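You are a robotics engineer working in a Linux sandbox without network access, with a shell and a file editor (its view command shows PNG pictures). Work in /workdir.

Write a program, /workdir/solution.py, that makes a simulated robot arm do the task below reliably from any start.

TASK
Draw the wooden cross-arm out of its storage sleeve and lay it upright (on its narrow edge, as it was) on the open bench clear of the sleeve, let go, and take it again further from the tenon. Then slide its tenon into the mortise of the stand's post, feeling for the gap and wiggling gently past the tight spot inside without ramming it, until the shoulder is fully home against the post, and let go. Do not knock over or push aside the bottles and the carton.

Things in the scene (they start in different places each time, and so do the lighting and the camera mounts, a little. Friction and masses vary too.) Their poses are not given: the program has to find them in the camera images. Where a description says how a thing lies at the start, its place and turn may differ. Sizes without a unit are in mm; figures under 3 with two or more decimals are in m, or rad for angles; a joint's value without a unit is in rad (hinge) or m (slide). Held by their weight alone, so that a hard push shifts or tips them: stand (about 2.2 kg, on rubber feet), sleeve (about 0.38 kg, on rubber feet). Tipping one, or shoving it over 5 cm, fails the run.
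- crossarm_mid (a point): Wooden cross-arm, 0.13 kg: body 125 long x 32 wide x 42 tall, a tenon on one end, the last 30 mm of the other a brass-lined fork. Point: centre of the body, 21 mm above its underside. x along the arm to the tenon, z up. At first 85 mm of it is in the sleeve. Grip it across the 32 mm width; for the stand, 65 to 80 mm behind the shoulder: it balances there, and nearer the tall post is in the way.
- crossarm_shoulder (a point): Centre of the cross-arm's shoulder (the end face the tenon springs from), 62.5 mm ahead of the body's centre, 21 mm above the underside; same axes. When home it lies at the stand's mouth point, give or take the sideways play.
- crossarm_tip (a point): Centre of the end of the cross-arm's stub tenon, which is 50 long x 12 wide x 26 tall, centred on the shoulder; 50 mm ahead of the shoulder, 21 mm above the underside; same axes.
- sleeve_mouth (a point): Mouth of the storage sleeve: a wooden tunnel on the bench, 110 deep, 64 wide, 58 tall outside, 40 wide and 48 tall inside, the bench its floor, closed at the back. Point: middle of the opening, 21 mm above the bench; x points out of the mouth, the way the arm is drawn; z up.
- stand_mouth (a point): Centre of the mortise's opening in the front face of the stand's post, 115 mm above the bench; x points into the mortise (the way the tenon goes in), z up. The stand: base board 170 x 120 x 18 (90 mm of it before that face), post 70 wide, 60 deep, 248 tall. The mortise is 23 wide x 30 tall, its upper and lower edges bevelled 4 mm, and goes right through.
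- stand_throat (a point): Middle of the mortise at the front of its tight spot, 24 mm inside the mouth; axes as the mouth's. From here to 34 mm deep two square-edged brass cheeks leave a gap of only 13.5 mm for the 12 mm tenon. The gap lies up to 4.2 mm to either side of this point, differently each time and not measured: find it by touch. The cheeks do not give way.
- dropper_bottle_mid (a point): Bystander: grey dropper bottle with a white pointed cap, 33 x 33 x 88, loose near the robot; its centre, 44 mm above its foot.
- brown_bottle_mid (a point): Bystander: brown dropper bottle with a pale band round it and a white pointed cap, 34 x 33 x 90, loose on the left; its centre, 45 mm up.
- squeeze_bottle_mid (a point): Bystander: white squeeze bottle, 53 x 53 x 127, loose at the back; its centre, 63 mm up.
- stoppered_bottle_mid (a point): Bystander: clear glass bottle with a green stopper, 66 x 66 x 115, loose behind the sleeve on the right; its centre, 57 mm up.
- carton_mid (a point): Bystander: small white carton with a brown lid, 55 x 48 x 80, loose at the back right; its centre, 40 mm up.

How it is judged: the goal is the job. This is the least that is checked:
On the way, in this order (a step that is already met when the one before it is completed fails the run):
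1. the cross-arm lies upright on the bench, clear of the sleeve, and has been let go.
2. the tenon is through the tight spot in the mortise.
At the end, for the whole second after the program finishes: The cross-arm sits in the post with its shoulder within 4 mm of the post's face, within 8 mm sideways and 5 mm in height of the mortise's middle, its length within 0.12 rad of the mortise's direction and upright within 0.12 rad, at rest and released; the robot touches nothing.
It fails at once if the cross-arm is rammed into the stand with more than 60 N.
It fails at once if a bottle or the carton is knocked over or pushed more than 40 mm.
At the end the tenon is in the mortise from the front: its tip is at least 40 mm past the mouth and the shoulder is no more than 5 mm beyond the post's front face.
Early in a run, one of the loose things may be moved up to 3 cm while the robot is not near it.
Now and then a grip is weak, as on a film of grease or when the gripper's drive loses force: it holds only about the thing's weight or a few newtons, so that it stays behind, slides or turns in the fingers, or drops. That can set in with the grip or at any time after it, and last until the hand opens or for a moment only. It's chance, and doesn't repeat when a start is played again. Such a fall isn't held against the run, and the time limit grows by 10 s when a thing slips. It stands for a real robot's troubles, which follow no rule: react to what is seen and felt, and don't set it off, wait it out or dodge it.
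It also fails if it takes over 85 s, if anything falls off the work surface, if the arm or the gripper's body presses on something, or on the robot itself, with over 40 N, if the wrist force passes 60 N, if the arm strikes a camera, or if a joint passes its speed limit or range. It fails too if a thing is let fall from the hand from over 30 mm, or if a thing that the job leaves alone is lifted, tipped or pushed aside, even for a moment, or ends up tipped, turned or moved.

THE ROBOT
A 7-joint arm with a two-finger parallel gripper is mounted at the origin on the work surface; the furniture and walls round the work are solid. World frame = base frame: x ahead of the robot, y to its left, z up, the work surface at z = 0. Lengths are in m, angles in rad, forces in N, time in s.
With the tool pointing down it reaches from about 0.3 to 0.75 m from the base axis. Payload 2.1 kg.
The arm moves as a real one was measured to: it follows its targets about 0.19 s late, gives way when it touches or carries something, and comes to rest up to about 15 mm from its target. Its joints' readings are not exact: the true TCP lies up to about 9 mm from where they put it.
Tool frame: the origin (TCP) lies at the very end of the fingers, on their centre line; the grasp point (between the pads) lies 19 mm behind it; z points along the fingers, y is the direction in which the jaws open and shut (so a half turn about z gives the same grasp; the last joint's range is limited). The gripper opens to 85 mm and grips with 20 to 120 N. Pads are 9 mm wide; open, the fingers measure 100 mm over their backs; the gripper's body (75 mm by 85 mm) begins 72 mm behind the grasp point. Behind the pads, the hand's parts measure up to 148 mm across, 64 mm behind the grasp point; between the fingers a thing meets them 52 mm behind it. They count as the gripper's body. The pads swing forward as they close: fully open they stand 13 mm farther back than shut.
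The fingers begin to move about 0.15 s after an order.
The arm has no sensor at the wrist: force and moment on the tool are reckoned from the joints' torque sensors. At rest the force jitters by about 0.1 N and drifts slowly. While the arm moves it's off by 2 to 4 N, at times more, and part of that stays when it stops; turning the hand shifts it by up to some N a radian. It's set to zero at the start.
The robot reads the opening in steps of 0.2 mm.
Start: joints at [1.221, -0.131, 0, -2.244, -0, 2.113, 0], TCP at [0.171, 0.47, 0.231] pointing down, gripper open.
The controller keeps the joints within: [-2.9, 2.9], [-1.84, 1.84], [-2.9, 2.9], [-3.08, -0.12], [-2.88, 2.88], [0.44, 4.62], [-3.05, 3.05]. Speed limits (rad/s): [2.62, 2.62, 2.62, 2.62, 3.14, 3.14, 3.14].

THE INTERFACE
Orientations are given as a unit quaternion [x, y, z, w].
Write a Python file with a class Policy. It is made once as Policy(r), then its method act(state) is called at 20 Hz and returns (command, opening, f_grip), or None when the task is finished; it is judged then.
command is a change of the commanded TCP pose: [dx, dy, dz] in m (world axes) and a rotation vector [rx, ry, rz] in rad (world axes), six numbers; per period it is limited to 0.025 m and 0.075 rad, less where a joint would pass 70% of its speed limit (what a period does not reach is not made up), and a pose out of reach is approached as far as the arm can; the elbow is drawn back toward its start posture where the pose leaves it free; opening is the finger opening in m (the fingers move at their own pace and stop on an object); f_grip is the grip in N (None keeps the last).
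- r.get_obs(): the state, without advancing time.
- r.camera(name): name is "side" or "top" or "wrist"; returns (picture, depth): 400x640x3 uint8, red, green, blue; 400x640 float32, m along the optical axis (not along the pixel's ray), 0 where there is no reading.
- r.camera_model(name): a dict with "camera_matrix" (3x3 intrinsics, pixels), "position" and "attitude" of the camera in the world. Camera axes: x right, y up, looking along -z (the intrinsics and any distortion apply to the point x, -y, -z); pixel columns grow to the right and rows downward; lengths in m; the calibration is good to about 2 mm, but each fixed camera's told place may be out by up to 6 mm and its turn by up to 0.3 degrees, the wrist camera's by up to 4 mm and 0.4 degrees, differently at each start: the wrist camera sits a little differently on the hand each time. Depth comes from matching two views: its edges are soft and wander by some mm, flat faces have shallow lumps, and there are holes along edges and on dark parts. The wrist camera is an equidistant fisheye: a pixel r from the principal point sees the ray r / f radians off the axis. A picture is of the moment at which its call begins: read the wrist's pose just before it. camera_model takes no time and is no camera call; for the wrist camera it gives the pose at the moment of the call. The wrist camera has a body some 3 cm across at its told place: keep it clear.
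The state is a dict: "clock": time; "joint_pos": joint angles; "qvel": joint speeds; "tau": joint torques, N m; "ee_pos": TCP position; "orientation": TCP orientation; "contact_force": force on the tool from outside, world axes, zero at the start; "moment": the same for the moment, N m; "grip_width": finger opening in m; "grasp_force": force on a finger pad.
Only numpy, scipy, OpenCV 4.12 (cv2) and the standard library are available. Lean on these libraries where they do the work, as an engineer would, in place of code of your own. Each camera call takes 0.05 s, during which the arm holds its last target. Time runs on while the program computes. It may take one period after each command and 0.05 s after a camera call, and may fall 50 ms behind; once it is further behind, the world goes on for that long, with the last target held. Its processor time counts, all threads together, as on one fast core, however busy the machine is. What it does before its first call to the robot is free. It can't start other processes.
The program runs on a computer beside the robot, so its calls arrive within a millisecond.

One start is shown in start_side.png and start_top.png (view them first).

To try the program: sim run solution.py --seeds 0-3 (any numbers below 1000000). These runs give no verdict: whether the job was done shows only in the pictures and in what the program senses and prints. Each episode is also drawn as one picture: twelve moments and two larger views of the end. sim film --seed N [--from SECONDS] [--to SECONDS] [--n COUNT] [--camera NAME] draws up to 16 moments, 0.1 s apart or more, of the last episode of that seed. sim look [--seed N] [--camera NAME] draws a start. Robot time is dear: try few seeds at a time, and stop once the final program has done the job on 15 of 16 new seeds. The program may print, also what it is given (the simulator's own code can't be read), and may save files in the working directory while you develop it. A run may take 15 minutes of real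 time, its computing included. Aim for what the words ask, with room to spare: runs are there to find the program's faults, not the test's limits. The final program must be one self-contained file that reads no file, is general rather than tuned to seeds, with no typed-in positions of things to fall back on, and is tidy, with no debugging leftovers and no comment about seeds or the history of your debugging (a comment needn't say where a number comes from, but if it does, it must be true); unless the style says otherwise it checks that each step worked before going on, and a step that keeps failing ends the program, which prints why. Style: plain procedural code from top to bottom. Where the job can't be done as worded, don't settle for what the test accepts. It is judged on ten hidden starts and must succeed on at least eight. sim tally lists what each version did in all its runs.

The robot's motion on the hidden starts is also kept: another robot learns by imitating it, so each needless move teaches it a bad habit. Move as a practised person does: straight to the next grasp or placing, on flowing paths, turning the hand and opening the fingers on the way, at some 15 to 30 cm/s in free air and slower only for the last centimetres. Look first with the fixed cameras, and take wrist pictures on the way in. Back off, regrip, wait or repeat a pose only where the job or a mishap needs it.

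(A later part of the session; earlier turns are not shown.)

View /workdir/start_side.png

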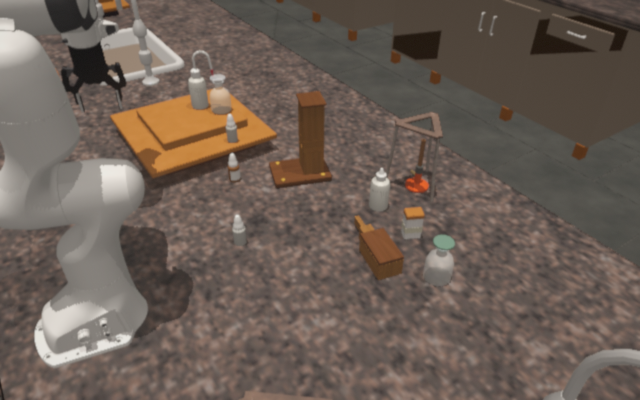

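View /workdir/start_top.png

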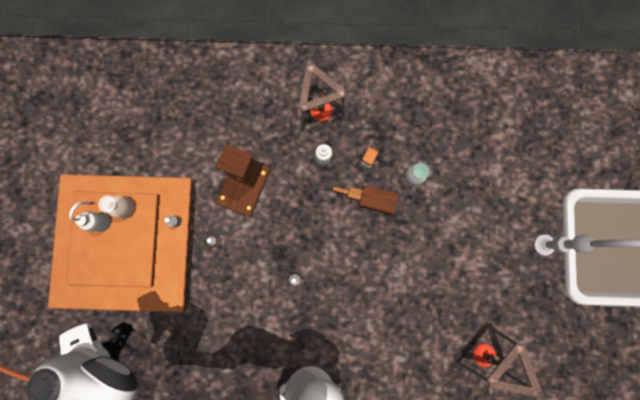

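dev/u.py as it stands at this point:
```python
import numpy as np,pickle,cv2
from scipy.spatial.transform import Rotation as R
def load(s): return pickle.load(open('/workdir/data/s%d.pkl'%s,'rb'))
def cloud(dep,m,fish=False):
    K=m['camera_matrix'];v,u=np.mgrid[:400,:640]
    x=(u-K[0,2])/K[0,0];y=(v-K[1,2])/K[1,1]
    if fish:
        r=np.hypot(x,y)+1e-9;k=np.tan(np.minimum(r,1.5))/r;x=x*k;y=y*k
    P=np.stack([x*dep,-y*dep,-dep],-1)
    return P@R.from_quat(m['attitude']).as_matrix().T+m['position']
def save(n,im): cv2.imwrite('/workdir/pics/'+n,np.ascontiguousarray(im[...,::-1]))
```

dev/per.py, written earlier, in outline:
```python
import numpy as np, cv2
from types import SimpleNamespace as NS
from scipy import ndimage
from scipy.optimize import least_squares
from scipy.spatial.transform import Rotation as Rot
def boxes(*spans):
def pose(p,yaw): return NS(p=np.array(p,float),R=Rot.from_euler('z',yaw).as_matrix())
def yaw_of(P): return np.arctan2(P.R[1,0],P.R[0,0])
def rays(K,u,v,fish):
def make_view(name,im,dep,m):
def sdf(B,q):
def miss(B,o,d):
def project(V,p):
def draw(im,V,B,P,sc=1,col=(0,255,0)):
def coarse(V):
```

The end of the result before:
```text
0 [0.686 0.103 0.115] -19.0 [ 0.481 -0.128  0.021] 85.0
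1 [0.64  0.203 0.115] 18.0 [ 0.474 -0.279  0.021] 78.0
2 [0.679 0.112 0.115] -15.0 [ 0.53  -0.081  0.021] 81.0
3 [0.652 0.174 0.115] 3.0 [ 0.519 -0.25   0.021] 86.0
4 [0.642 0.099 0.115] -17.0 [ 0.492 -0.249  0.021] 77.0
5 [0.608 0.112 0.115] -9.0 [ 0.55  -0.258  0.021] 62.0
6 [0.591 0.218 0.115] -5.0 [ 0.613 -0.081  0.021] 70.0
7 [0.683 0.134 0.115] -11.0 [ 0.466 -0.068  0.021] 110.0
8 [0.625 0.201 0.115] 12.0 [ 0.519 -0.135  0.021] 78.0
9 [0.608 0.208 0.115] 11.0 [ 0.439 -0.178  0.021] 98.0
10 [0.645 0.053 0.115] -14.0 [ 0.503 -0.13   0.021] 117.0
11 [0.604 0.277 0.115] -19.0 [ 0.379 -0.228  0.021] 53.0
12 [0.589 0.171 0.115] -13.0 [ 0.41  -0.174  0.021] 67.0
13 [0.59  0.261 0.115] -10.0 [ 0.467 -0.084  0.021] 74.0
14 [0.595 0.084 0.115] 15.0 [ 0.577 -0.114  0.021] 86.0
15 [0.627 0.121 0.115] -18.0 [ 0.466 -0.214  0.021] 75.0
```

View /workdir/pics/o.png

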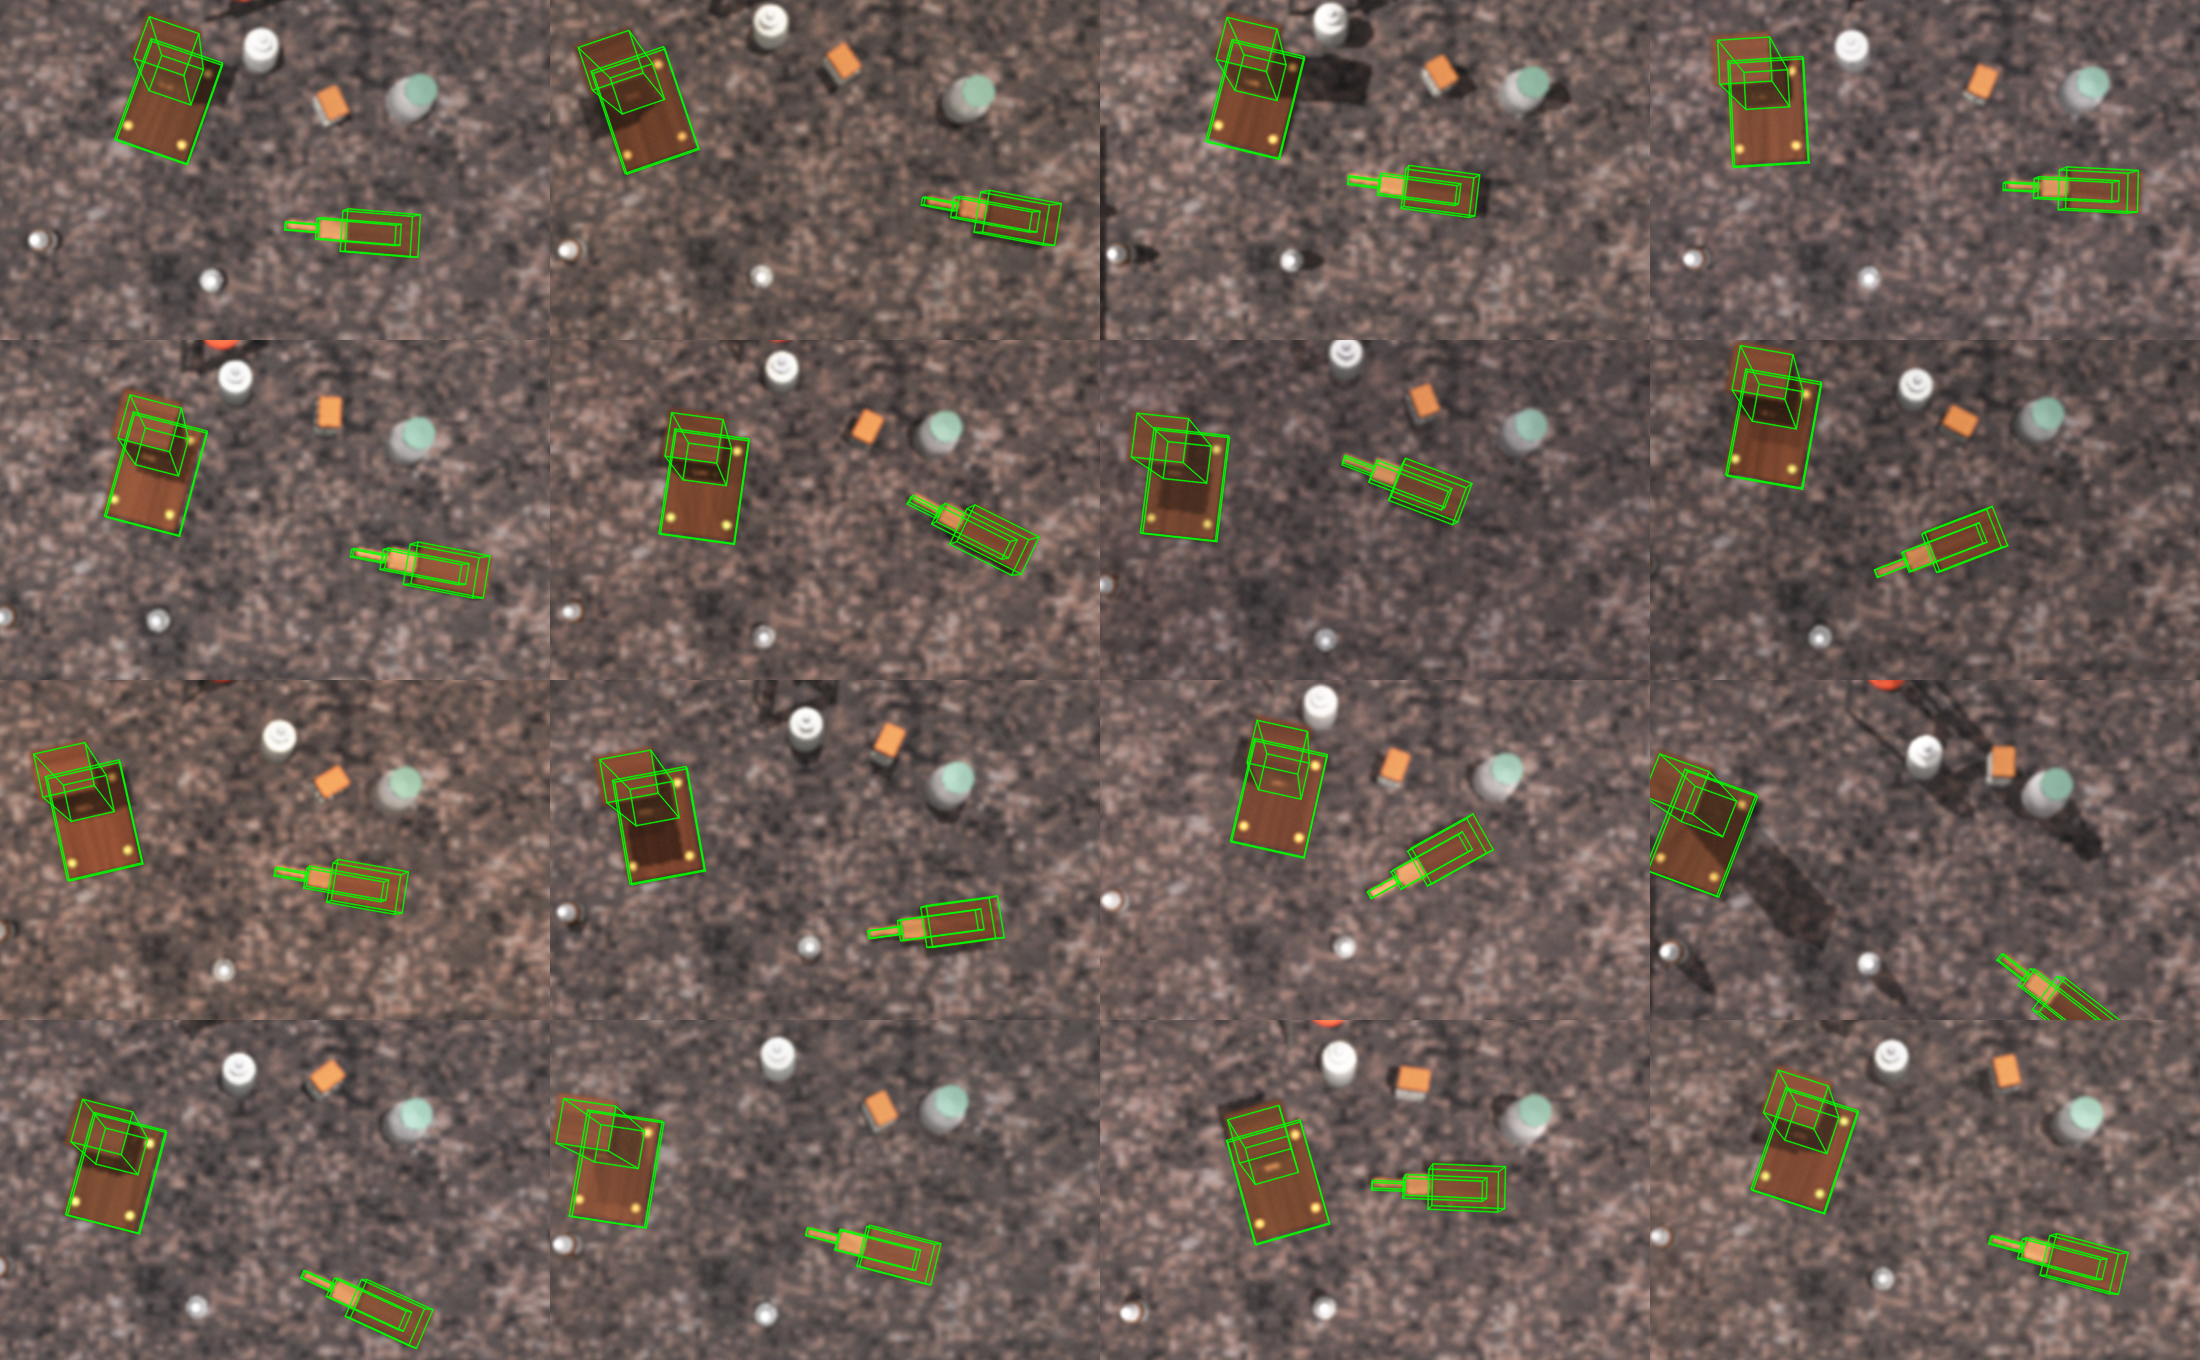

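```bash
cd /workdir/dev; cat > sv.py <<'E'
import pickle
def hand(yaw): return Rot.from_euler('z',yaw)*Rot.from_euler('x',np.pi)
class Policy:
    def __init__(s,r):
        s.r=r;s.log=[];s.pics=[];s.g=s.job()
    def act(s,st):
        s.st=st
        c=next(s.g,None)
        if c is None: pickle.dump((s.log,s.pics,s.info),open('/workdir/data/sv.pkl','wb'))
        return c
    def snap(s,tag):
        o=s.r.get_obs();m=s.r.camera_model('wrist');s.pics.append((tag,o,m,s.r.camera('wrist')))
    def go(s,p,yaw,T,op,every=0):
        p0=s.p.copy();R0=s.R;rv=(hand(yaw)*R0.inv()).as_rotvec();n=int(T/.05)
        for i in range(1,n+1):
            u=i/n;u=u*u*(3-2*u)
            pn=p0+(np.array(p)-p0)*u;Rn=Rot.from_rotvec(rv*u)*R0
            if every and i%every==0:s.snap('mv')
            c=np.r_[pn-s.p,(Rn*s.R.inv()).as_rotvec()];s.p=pn;s.R=Rn
            s.log.append((s.st,pn,Rn.as_quat(),op));yield c,op,100
    def job(s):
        r=s.r;m=r.camera_model('top');V=make_view('top',*r.camera('top'),m);st,a=coarse(V);s.info=(st,a)
        s.p=s.st['ee_pos'].copy();s.R=Rot.from_quat(s.st['orientation'])
        ya=yaw_of(a);ys=yaw_of(st);ex=a.R[:,0];g=a.p-.016*ex;g[2]=.014
        up=np.array([0,0,1.])
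        yield from s.go(g+.2*up,ya,3,.07,10)
        yield from s.go(g+.08*up,ya,1,.07,10)
        yield from s.go(g+.08*up,ya,.8,.07);s.snap('hover')
        yield from s.go(g,ya,1,.07)
        yield from s.go(g,ya,.6,.07);s.snap('at')
        yield from s.go(g,ya,.8,0);s.snap('grip')
        g=g+.125*ex
        yield from s.go(g+.002*up,ya,1.5,0,10)
        yield from s.go(g,ya,.5,0);s.snap('out')
        yield from s.go(g,ya,.6,.06);s.snap('open')
        g=g-.056*ex
        yield from s.go(g,ya,.8,.06)
        yield from s.go(g,ya,.5,.06);s.snap('at2')
        yield from s.go(g,ya,.8,0);s.snap('grip2')
        yield from s.go(g+.11*up,ya,1,0);s.snap('up')
        sx=st.R[:,0];q=st.p-.15*sx-.007*up
        yield from s.go(q,ys,2.5,0,10)
        yield from s.go(q,ys,.8,0);s.snap('pre')
        for k in range(2):
            yield from s.go(q+.01*st.R[:,1],ys,1.5,0)
            yield from s.go(q-.01*st.R[:,1],ys,1.5,0)
        yield from s.go(q,ys,1,0)
        for k in range(4):
            q=q+.015*sx
            yield from s.go(q,ys,1,0);s.snap('in')
            if np.linalg.norm(s.st['contact_force'])>15:break
E
cat per.py sv.py > run.py; cd ..; sim run dev/run.py --seeds 3; ls pics
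```

```text
seed 3: ran (29.95 s, 0.05 s of it while the program computed)
  peaks (forces smoothed over 0.04 s; joint_speed as a share of its limit): {'wrist_N': 10.17, 'joint_speed': 0.42}
seed 3 drawn, picture: /workdir/pics/film_19_3.png
1 run
d.png
film_19_3.png
o.png
sat.png
sides.png
tops.png
w.png
```

```bash
cd /workdir/dev; python3 -c "import matplotlib; print(matplotlib.__version__)"; cat > a1.py <<'E'
from u import *
from per import *
log,pics,(st,a)=pickle.load(open('../data/sv.pkl','rb'))
ims=[]
for tag,o,m,(im,dep) in pics:
    im=im.copy();cv2.putText(im,'%d %s %.1f'%(len(ims),tag,o['clock']),(5,20),0,.7,(255,255,0),2);ims.append(cv2.resize(im,None,fx=.62,fy=.62,interpolation=cv2.INTER_AREA))
while len(ims)%5:ims.append(ims[0]*0)
save('o.png',np.vstack([np.hstack(ims[i:i+5]) for i in range(0,len(ims),5)]))
for s,p,q,op in log[::4]:
    print('%.2f'%s['clock'],(p*1e3).round(1),((s['ee_pos']-p)*1e3).round(1),((R.from_quat(s['orientation'])*R.from_quat(q).inv()).as_rotvec()*1e3).round(),s['contact_force'].round(1),s['moment'].round(2),round(s['grip_width']*1e3,1),round(s['grasp_force']))
E
python3 a1.py
```

View /workdir/pics/o.png

View /workdir/pics/film_19_3.png

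```text
0.00 [171.6 468.9 230.6] [-0.3  0.6  0. ] [-0.  0. -0.] [0. 0. 0.] [-0. -0. -0.] 85.4 0
0.25 [178.1 455.1 230.3] [-6.8 14.4  0.2] [-0.  0. -6.] [-0.3  0.3 -0. ] [0.03 0.01 0.01] 79.5 0
0.45 [192.4 424.8 229.7] [-17.5  38.6  -2.5] [ -7.   4. -22.] [-0.7  0.9 -0.4] [0.07 0.06 0.01] 70.1 0
0.70 [213.1 380.9 228.7] [-21.1  53.8  -4.4] [-14.  13. -34.] [ 0.  -0.9 -1.2] [-0.07  0.02 -0.03] 70.1 0
0.90 [239.1 325.8 227.4] [-27.1  72.7  -2.8] [-15.  12. -42.] [-0.7  0.  -2.6] [-0.07  0.09 -0.  ] 70.1 0
1.15 [269.1 262.3 226. ] [-19.8  68.7  -1.8] [-10.   9. -44.] [ 1.2 -1.  -2. ] [-0.16 -0.1  -0.02] 70.1 0
1.35 [301.8 192.8 224.4] [-28.6  85.9  -0.6] [ -3.   6. -52.] [-0.9 -0.1 -0.7] [-0.02  0.08  0.  ] 70.1 0
1.55 [336.2 120.1 222.7] [-31.4  91.8  -0.5] [ -4.   5. -54.] [-0.5 -1.  -1.7] [-0.1   0.06  0.  ] 70.1 0
1.80 [370.8  46.7 221.1] [-28.   78.4   0.6] [  9.   3. -57.] [-0.2 -1.9 -1.3] [-0.2   0.05 -0.01] 70.1 0
2.00 [404.5 -24.7 219.5] [-40.5  88.4  -0.7] [ 13.   3. -51.] [-0.  -0.5 -1.8] [-0.14  0.04 -0.02] 70.1 0
2.25 [436.  -91.5 218. ] [-39.1  67.9   2.4] [ 30.   2. -43.] [-0.4 -0.9 -1.1] [-0.21  0.02  0.05] 70.1 0
2.45 [ 464.1 -151.2  216.6] [-43.7  71.9   2.8] [ 19.  -1. -41.] [-0.4 -0.4 -2.5] [-0.19  0.07  0.  ] 70.1 0
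2.65 [ 487.7 -201.   215.5] [-41.5  68.5   2.7] [ 27.  -3. -36.] [-1.1 -0.4 -1.8] [-0.17  0.13  0.05] 70.1 0
2.90 [ 505.3 -238.4  214.6] [-31.4  45.8   2.6] [ 22.  -3. -32.] [ 0.2 -1.8 -0.8] [-0.22  0.02 -0.03] 70.1 0
3.10 [ 515.9 -260.8  214.1] [-22.3  34.8   1.9] [ 13.  -9. -26.] [-0.2 -1.  -1.5] [-0.17  0.03 -0.02] 70.1 0
3.35 [ 518.4 -266.1  213.1] [-7.6  6.2 -0.4] [ -8. -11. -16.] [-0.8 -1.5 -1.8] [-0.21  0.08  0.04] 70.1 0
3.55 [ 518.4 -266.1  195.3] [-3.3 -0.4 13.7] [-14.  -3. -12.] [-0.8 -1.2 -0.9] [-0.16  0.07  0.03] 70.1 0
3.75 [ 518.4 -266.1  163. ] [-3.9  2.3 37.2] [ -6.   9. -10.] [-1.1 -0.  -0.7] [-0.08  0.1   0.05] 70.1 0
4.00 [ 518.4 -266.1  127.8] [-5.   2.8 40.3] [ -1.  20. -10.] [ 0.2  0.1 -1.2] [-0.08 -0.   -0.  ] 70.1 0
4.20 [ 518.4 -266.1  101.3] [-4.7  2.9 34.9] [-1. 22. -9.] [-0.3  0.1 -0.7] [-0.05  0.02  0.02] 70.1 0
4.45 [ 518.4 -266.1   94. ] [-5.7  2.4  6.3] [-3. 28. -8.] [-1.9 -0.7 -1. ] [-0.09  0.09  0.06] 70.1 0
4.65 [ 518.4 -266.1   94. ] [-5.3  2.1 -2.8] [-1. 29. -9.] [-1.7 -0.3 -0.2] [-0.05  0.1   0.07] 70.1 0
4.85 [ 518.4 -266.1   94. ] [-4.2  2.7 -4.6] [  5.  24. -10.] [-1.9 -0.  -0.2] [-0.05  0.11  0.07] 70.1 0
5.05 [ 518.4 -266.1   94. ] [-3.3  3.7 -6.5] [ 12.  20. -11.] [-1.7 -0.3 -0.7] [-0.1   0.1   0.07] 70.1 0
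5.25 [ 518.4 -266.1   93.4] [-3.1  3.8 -6.8] [15. 19. -6.] [-1.5  0.  -1. ] [-0.1   0.09  0.06] 70.1 0
5.50 [ 518.4 -266.1   81.5] [-2.9  3.6  5.1] [17. 17.  0.] [-1.3 -0.2 -0.9] [-0.12  0.08  0.05] 70.1 0
5.70 [ 518.4 -266.1   60. ] [-1.6  4.3 24.1] [19. 11.  2.] [-0.5  0.1 -0.2] [-0.09  0.03  0.02] 70.1 0
5.90 [ 518.4 -266.1   36.5] [-2.5  4.5 31.9] [17.  9.  2.] [-0.4 -0.1 -1.2] [-0.13  0.03 -0.  ] 70.1 0
6.10 [ 518.4 -266.1   18.9] [-4.   4.  24.1] [12. 15.  3.] [-0.   0.6 -1.4] [-0.05  0.01  0.01] 70.1 0
6.30 [ 518.4 -266.1   14. ] [-5.   3.8  7.2] [10. 19.  4.] [ 0.4 -0.5 -0.4] [-0.08 -0.04 -0.02] 70.1 0
6.50 [ 518.4 -266.1   14. ] [-5.4  4.4 -1.9] [13. 19.  3.] [-0.1  0.1 -0.6] [-0.06  0.    0.  ] 70.1 0
6.70 [ 518.4 -266.1   14. ] [-4.8  4.6 -2.5] [16. 15.  3.] [-0.2  0.3  0.4] [-0.01 -0.    0.01] 70.1 0
6.95 [ 518.4 -266.1   14. ] [-4.8  4.6 -3.1] [16. 15.  3.] [-0.4  0.4  0.1] [-0.03  0.01  0.02] 70.1 0
7.15 [ 518.4 -266.1   14. ] [-4.8  4.6 -3.4] [16. 16.  3.] [-0.3  0.1  0.1] [-0.03  0.    0.02] 56.5 0
7.35 [ 518.4 -266.1   14. ] [-3.6  4.4 -2.6] [15. 13.  3.] [-0.4 -0.2 -0.3] [-0.02  0.    0.02] 29.2 99
7.55 [ 518.4 -266.1   14. ] [-3.4  4.4 -2.5] [15. 13.  3.] [-0.7 -0.2 -2. ] [-0.01  0.05  0.03] 29.2 99
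7.80 [ 518.5 -264.5   14. ] [-3.7  2.8 -2.9] [15. 13.  4.] [-0.5 -0.2  0.9] [-0.03  0.01  0.04] 29.2 99
8.00 [ 519.2 -253.1   14.2] [-4.2 -8.  -3.3] [15. 14.  3.] [-0.7 -0.6 -1.1] [-0.2   0.02  0.03] 31.6 11
8.20 [ 520.4 -233.8   14.5] [ -2.5 -21.5  -3.9] [15. 15.  1.] [-1.1 -2.1 -0.2] [-0.38  0.11  0.01] 31.6 11
8.45 [ 521.9 -209.9   14.9] [ -0.2 -29.7  -4.1] [17. 14. -2.] [-0.9 -2.1 -2.3] [-0.23  0.05  0.02] 29.2 99
8.65 [ 523.4 -185.3   15.3] [  0.5 -33.   -5.4] [17. 14. -2.] [-0.4 -1.3 -1. ] [-0.41  0.11 -0.06] 29.2 99
8.90 [ 524.8 -163.2   15.6] [  1.6 -22.4  -5.8] [18. 16.  0.] [-0.9 -0.1 -1.3] [-0.21  0.08  0.01] 29.2 99
9.10 [ 525.8 -147.4   15.9] [  1.5 -19.6  -6.1] [17. 17.  1.] [-0.3 -0.5 -1.3] [-0.23  0.01  0.01] 29.2 99
9.30 [ 526.2 -141.3   16. ] [ 1.6 -9.2 -6.2] [17. 18.  2.] [-1.3 -0.4 -1. ] [-0.17  0.06  0.05] 29.2 99
9.55 [ 526.2 -141.3   15.3] [ 1.4 -0.  -5.6] [17. 18.  2.] [-1.  -0.6 -1.5] [-0.14 -0.    0.04] 29.2 99
9.75 [ 526.2 -141.3   14.2] [ 1.4  0.  -4.5] [17. 18.  1.] [-1.  -0.3 -0.7] [-0.01  0.04  0.05] 29.2 99
10.00 [ 526.2 -141.3   14. ] [ 1.4  0.  -4.3] [16. 17.  1.] [-1.3 -0.4 -0.2] [-0.04  0.08  0.04] 29.2 99
10.20 [ 526.2 -141.3   14. ] [ 0.8  0.1 -4.7] [15. 18.  1.] [-1.1 -0.7 -1.1] [-0.15  0.07  0.04] 42.7 0
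10.40 [ 526.2 -141.3   14. ] [ 0.3  0.2 -5.1] [15. 19.  2.] [-1.1 -0.8 -1.4] [-0.16  0.07  0.04] 60.0 0
10.65 [ 525.8 -146.5   14. ] [ 0.7  5.7 -5.1] [14. 19.  2.] [-1.2 -0.6 -1.4] [-0.15  0.07  0.04] 60.0 0
10.85 [ 524.7 -164.1   14. ] [ 1.5 21.9 -5.1] [14. 19. -1.] [-1.   0.2 -1.1] [-0.07  0.06  0.06] 60.0 0
11.05 [ 523.5 -184.3   14. ] [-0.4 30.  -5. ] [ 13.  18. -13.] [-0.8  0.  -1.4] [-0.1   0.06  0.03] 60.0 0
11.25 [ 522.7 -196.6   14. ] [-3.1 21.7 -3.3] [ 12.  13. -18.] [-0.9 -0.4 -1.9] [-0.17  0.06  0.02] 60.0 0
11.45 [ 522.7 -197.2   14. ] [-4.3  6.7 -0.8] [ 10.   6. -19.] [-1.2 -0.4 -2.3] [-0.19  0.1   0.04] 60.0 0
11.65 [ 522.7 -197.2   14. ] [-4.4  4.2 -0.3] [ 10.   5. -19.] [-1.2 -0.1 -2.6] [-0.16  0.12  0.04] 60.0 0
11.85 [ 522.7 -197.2   14. ] [-4.4  4.2 -0.3] [ 10.   5. -19.] [-1.2 -0.2 -2.7] [-0.17  0.11  0.05] 60.0 0
12.10 [ 522.7 -197.2   14. ] [-4.4  4.1 -0.3] [  9.   5. -19.] [-1.2 -0.1 -2.8] [-0.17  0.1   0.05] 54.1 0
12.30 [ 522.7 -197.2   14. ] [-3.   3.6  1. ] [  8.   2. -18.] [-0.4 -0.4 -2.9] [-0.23 -0.09  0.05] 28.7 99
12.50 [ 522.7 -197.2   14. ] [-3.   3.5  0.7] [  8.   3. -17.] [-0.9 -0.2 -3.3] [-0.16  0.05  0.05] 29.3 81
12.70 [ 522.7 -197.2   14.8] [-3.2  3.6 -0.5] [  8.   4. -17.] [-1.   0.1 -2.3] [-0.13  0.05  0.03] 31.3 22
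12.95 [ 522.7 -197.2   31.2] [ -3.2   3.5 -16.9] [  7.   4. -16.] [-1.2  0.3 -3.1] [-0.09  0.14  0.03] 31.3 22
13.15 [ 522.7 -197.2   60.8] [ -0.6   2.5 -43.3] [  5.  -0. -14.] [-1.1 -0.1 -5. ] [-0.16  0.12  0.05] 31.3 21
13.35 [ 522.7 -197.2   93. ] [  3.    1.8 -54.1] [  6.  -1. -12.] [-0.8 -0.2 -5.1] [-0.18  0.1   0.04] 28.6 102
13.55 [ 522.7 -197.2  117.3] [  5.3   1.9 -42.3] [  8.  -5. -10.] [-0.1  0.4 -3.3] [-0.09  0.03  0.  ] 28.6 102
13.75 [ 522.7 -196.8  124. ] [  4.7   1.9 -18.5] [ 8. -9. -7.] [-1.4 -0.7 -1.9] [-0.14  0.13  0.05] 28.6 102
14.00 [ 522.1 -187.1  123.6] [ 3.9 -7.3 -5.8] [  9. -10.  32.] [-0.5 -0.2 -2.3] [-0.12  0.04  0.02] 28.6 102
14.20 [ 520.9 -166.1  122.6] [  5.5 -23.1  -5.8] [11. -8. 90.] [-0.4 -0.2 -2.3] [-0.12  0.05  0.01] 28.6 102
14.45 [ 519.2 -136.3  121.3] [  7.2 -31.8  -8.6] [ 18.   1. 128.] [-0.3 -1.5 -3.4] [-0.24  0.04 -0.  ] 28.6 102
14.65 [517.2 -99.8 119.7] [  7.5 -42.4  -8.3] [ 22.   9. 171.] [-2.  -1.5 -3.6] [-0.24  0.16  0.07] 28.6 102
14.90 [514.8 -58.8 117.9] [  5.7 -35.7  -6.8] [ 24.  21. 163.] [-1.  -0.5 -3.3] [-0.09  0.08  0.  ] 28.6 102
15.10 [512.4 -15.5 116. ] [  5.2 -45.2  -5.3] [ 24.  22. 207.] [-0.5 -2.7 -3. ] [-0.29  0.05 -0.04] 28.6 102
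15.30 [509.9  27.7 114.1] [  4.8 -48.6  -5.1] [ 22.  23. 215.] [-0.1 -1.3 -2.9] [-0.14  0.01 -0.03] 28.6 102
15.55 [507.6  68.7 112.3] [  3.1 -37.1  -5.3] [ 19.  24. 192.] [ 0.4 -1.2 -3.7] [-0.11  0.02 -0.06] 28.6 102
15.75 [505.6 105.3 110.7] [  2.1 -41.   -4.1] [ 16.  24. 186.] [ 2.2 -1.5 -2.7] [-0.11 -0.16 -0.07] 28.6 102
16.00 [503.9 135.1 109.4] [ -2.8 -25.9  -2.4] [ 11.  22. 127.] [ 0.6 -1.3 -2.7] [-0.02 -0.04 -0.09] 28.6 102
16.20 [502.7 156.  108.4] [ -6.5 -24.   -1.3] [  8.  20. 112.] [-0.1 -1.9 -2.6] [-0.1   0.   -0.07] 28.6 102
16.40 [502.1 165.7 108. ] [ -8.5 -15.4  -0.9] [ 6. 18. 64.] [-0.3 -2.1 -2.2] [-0.09 -0.02 -0.09] 28.6 102
16.65 [502.1 166.2 108. ] [-9.3 -1.6 -2. ] [ 6. 18. 15.] [-1.1 -1.2 -3.2] [-0.02  0.07 -0.07] 28.6 102
16.85 [502.1 166.2 108. ] [-8.8 -1.  -2.5] [ 6. 19.  6.] [-1.3 -1.8 -3.6] [-0.06  0.1  -0.08] 28.6 102
17.05 [502.1 166.2 108. ] [-8.3 -2.1 -2.5] [ 5. 18.  4.] [-1.3 -1.3 -3.2] [-0.05  0.08 -0.05] 28.6 102
17.25 [502.1 166.2 108. ] [-8.2 -2.2 -2.5] [ 4. 18.  4.] [-1.1 -1.2 -3. ] [-0.03  0.07 -0.05] 28.6 102
17.50 [502.1 166.5 108. ] [-8.2 -2.5 -2.5] [ 3. 18.  5.] [-1.2 -1.1 -2.9] [-0.03  0.07 -0.05] 28.6 102
17.70 [502.  167.6 108. ] [-8.1 -3.6 -2.5] [ 2. 17.  5.] [-1.1 -1.  -3. ] [-0.02  0.06 -0.04] 28.6 102
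17.90 [502.  169.2 108. ] [-8.  -4.6 -2.4] [ 1. 17.  6.] [-0.9 -1.1 -2.9] [-0.02  0.04 -0.04] 28.6 102
18.10 [501.9 171.2 108. ] [-8.  -5.  -2.3] [ 1. 16.  6.] [-1.  -1.2 -2.7] [-0.03  0.05 -0.05] 28.6 102
18.30 [501.8 173.1 108. ] [-8.  -5.1 -2.3] [ 0. 16.  7.] [ 0.  -1.7 -2.5] [-0.06 -0.02 -0.07] 28.6 102
18.50 [501.7 174.8 108. ] [-7.9 -4.9 -2.4] [ 0. 15.  7.] [ 0.3 -2.4 -2.7] [-0.11 -0.03 -0.1 ] 28.6 102
18.70 [501.6 175.9 108. ] [-7.8 -4.3 -2.4] [-0. 15.  7.] [ 0.2 -1.8 -2.8] [-0.07 -0.03 -0.08] 28.6 102
18.90 [501.6 176.1 108. ] [-7.7 -3.4 -2.5] [-1. 15.  7.] [ 0.5 -1.8 -2.7] [-0.06 -0.03 -0.06] 28.6 102
19.10 [501.7 174.7 108. ] [-7.7 -1.8 -2.5] [-1. 14.  8.] [ 0.4 -1.8 -2.8] [-0.05 -0.03 -0.07] 28.6 102
19.30 [501.8 171.9 108. ] [-7.5  0.  -2.5] [-2. 14.  6.] [ 0.2 -1.7 -2.4] [-0.06 -0.03 -0.07] 28.6 102
19.50 [502.  168.2 108. ] [-6.8  1.3 -2.6] [-3. 14.  1.] [ 0.1 -2.  -2.6] [-0.06 -0.02 -0.08] 28.6 102
19.70 [502.2 164.2 108. ] [-6.   2.1 -2.6] [-3. 14. -5.] [ 0.5 -1.6 -2.3] [-0.05 -0.05 -0.06] 28.6 102
19.90 [502.4 160.5 108. ] [-5.   2.5 -2.6] [ -4.  14. -11.] [ 0.8 -1.2 -2. ] [-0.03 -0.09 -0.05] 28.6 102
20.10 [502.5 157.7 108. ] [-4.1  2.1 -2.6] [ -5.  13. -14.] [ 0.3 -1.  -2.3] [ 0.   -0.04 -0.03] 28.6 102
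20.30 [502.6 156.3 108. ] [-3.3  0.7 -2.6] [ -5.  13. -14.] [-0.4 -1.1 -2.2] [-0.02 -0.   -0.05] 28.6 102
20.50 [502.6 156.8 108. ] [-2.8 -1.4 -2.7] [ -6.  13. -14.] [-0.5 -0.9 -2.6] [-0.    0.01 -0.03] 28.6 102
20.70 [502.5 158.9 108. ] [-2.7 -3.7 -2.7] [ -6.  13. -14.] [-0.5 -1.  -2.4] [-0.01  0.01 -0.04] 28.6 102
20.90 [502.3 162.3 108. ] [-3.  -5.4 -2.7] [ -6.  13. -11.] [-0.1 -1.3 -2.7] [-0.03 -0.   -0.05] 28.6 102
21.10 [502.1 166.2 108. ] [-3.7 -6.6 -2.7] [-6. 13. -5.] [-0.2 -1.3 -2.6] [-0.02 -0.   -0.05] 28.6 102
21.30 [501.9 170.1 108. ] [-4.5 -7.3 -2.7] [-6. 13.  1.] [-0.2 -1.7 -1.9] [-0.05 -0.03 -0.06] 28.6 102
21.50 [501.8 173.4 108. ] [-5.4 -7.5 -2.7] [-6. 13.  7.] [ 0.3 -1.9 -2.3] [-0.07 -0.04 -0.07] 28.6 102
21.70 [501.7 175.6 108. ] [-6.3 -6.8 -2.7] [-6. 13.  9.] [ 0.3 -2.  -2.2] [-0.07 -0.04 -0.08] 28.6 102
21.90 [501.6 176.1 108. ] [-7.  -5.  -2.6] [-6. 13. 10.] [ 0.5 -1.7 -2. ] [-0.06 -0.06 -0.07] 28.6 102
22.10 [501.7 174.7 108. ] [-7.3 -2.7 -2.6] [-6. 13. 10.] [ 0.4 -1.6 -2. ] [-0.03 -0.06 -0.07] 28.6 102
22.30 [501.8 171.9 108. ] [-7.1 -0.8 -2.6] [-6. 13.  8.] [ 0.6 -1.3 -1.8] [-0.03 -0.09 -0.05] 28.6 102
22.50 [502.  168.2 108. ] [-6.5  0.6 -2.6] [-7. 12.  4.] [ 0.2 -1.2 -1.8] [-0.02 -0.05 -0.05] 28.6 102
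22.70 [502.2 164.2 108. ] [-5.8  1.8 -2.6] [-8. 12. -2.] [-0.1 -1.1 -1.8] [-0.01 -0.04 -0.05] 28.6 102
22.90 [502.4 160.5 108. ] [-5.   2.5 -2.6] [-8. 12. -7.] [ 0.3 -0.8 -1.9] [ 0.01 -0.06 -0.02] 28.6 102
23.10 [502.5 157.7 108. ] [-4.2  2.5 -2.6] [ -9.  12. -11.] [ 0.9 -0.9 -2. ] [ 0.   -0.1  -0.03] 28.6 102
23.30 [502.6 156.3 108. ] [-3.5  1.4 -2.6] [ -9.  12. -12.] [ 1.4 -0.6 -2.2] [ 0.02 -0.11 -0.01] 28.6 102
23.50 [502.6 156.8 108. ] [-3.  -0.5 -2.6] [-10.  12. -12.] [ 1.3 -1.  -2.5] [ 0.   -0.1  -0.02] 28.6 102
23.70 [502.5 159.  108. ] [-2.9 -2.8 -2.6] [-10.  12. -12.] [ 1.1 -0.7 -2.4] [ 0.02 -0.09 -0.02] 28.6 102
23.90 [502.3 161.9 108. ] [-2.7 -5.7 -2.6] [-10.  12. -12.] [ 1.2 -0.8 -2.4] [ 0.02 -0.09 -0.02] 28.6 102
24.10 [502.2 164.6 108. ] [-2.9 -7.5 -2.6] [-10.  12. -10.] [ 1.3 -0.9 -2.4] [ 0.   -0.1  -0.03] 28.6 102
24.30 [502.1 166.1 108. ] [-3.5 -6.7 -2.6] [-10.  12.  -5.] [ 0.5 -0.6 -2.4] [ 0.03 -0.06 -0.02] 28.6 102
24.50 [503.  166.2 108. ] [-4.9 -5.3 -2.6] [-10.  12.  -2.] [ 0.7 -0.7 -2.4] [ 0.02 -0.06 -0.03] 28.6 102
24.70 [506.3 166.4 108. ] [-8.3 -5.2 -2.6] [-10.  12.  -2.] [ 0.8 -0.8 -2.3] [ 0.02 -0.07 -0.03] 28.6 102
24.90 [510.7 166.6 108. ] [-11.9  -5.2  -2.4] [-9. 11. -2.] [ 0.4 -0.7 -2.4] [ 0.   -0.03 -0.02] 28.6 102
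25.10 [514.8 166.8 108. ] [-12.3  -4.2  -2. ] [-8.  8. -2.] [ 0.  -0.  -2.2] [ 0.06 -0.02  0.  ] 28.6 102
25.30 [517.  166.9 108. ] [-10.1  -2.8  -2.4] [-7.  5. -2.] [ 0.2 -0.2 -2.4] [ 0.05 -0.02 -0.01] 28.6 102
25.55 [518. 167. 108.] [-7.6 -1.7 -3.1] [-7.  4. -2.] [ 0.  -0.3 -2.6] [ 0.04  0.   -0.02] 28.6 102
25.75 [521.3 167.1 108. ] [-9.8 -1.7 -3.2] [-7.  4. -2.] [-0.2 -0.5 -2.6] [ 0.02  0.02 -0.03] 28.6 102
25.95 [525.7 167.3 108. ] [-11.3  -1.6  -2.8] [-6.  1. -3.] [ 0.2 -0.6 -2.7] [ 0.03 -0.   -0.03] 28.6 102
26.15 [529.7 167.5 108. ] [-10.8  -1.3  -2.8] [-5. -2. -5.] [ 0.3 -0.1 -3. ] [ 0.05  0.02 -0.01] 28.6 102
26.35 [532.  167.6 108. ] [-8.3 -0.8 -3.2] [-5. -5. -6.] [-0.3 -0.3 -3.2] [ 0.04  0.06 -0.02] 28.6 102
26.60 [533.  167.7 108. ] [-5.6 -0.3 -3.8] [-4. -6. -7.] [ 0.2 -0.4 -2.8] [ 0.03  0.02 -0.02] 28.6 102
26.80 [536.3 167.8 108. ] [-7.7 -0.2 -3.9] [-4. -7. -8.] [ 0.1 -0.8 -3.1] [ 0.    0.05 -0.03] 28.6 102
27.00 [540.7 168.1 108. ] [-9.3 -0.1 -3.5] [ -3. -10.  -8.] [ 0.4 -0.9 -2.9] [ 0.01  0.02 -0.03] 28.6 102
27.20 [544.7 168.3 108. ] [-8.7  0.2 -3.5] [ -3. -13. -10.] [ 0.3 -1.5 -3.2] [-0.04  0.02 -0.06] 28.6 102
27.40 [547.  168.4 108. ] [-6.6  0.5 -3.9] [ -3. -14. -10.] [-0.  -1.7 -3.4] [-0.05  0.07 -0.08] 28.6 102
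27.65 [548.  168.4 108. ] [-4.2  0.8 -4.2] [ -3. -14. -10.] [-0.5 -2.  -3.9] [-0.06  0.11 -0.08] 28.6 102
27.85 [551.3 168.6 108. ] [-6.6  0.9 -4.3] [ -3. -13. -10.] [-0.6 -2.3 -3.8] [-0.08  0.12 -0.1 ] 28.6 102
28.05 [555.7 168.8 108. ] [-8.6  0.8 -3.8] [ -3. -14. -10.] [-0.9 -2.4 -3.6] [-0.09  0.14 -0.11] 28.6 102
28.25 [559.7 169.  108. ] [-8.6  0.6 -3.6] [ -3. -14. -10.] [-0.5 -2.8 -3.6] [-0.11  0.12 -0.1 ] 28.6 102
28.45 [561.9 169.1 108. ] [-6.6  0.6 -3.8] [ -4. -14. -10.] [ 0.  -2.  -3.7] [-0.07  0.08 -0.09] 28.6 102
Traceback (most recent call last):
  File "<string>", line 1, in <module>
    import matplotlib; print(matplotlib.__version__)
    ^^^^^^^^^^^^^^^^^
ModuleNotFoundError: No module named 'matplotlib'
```

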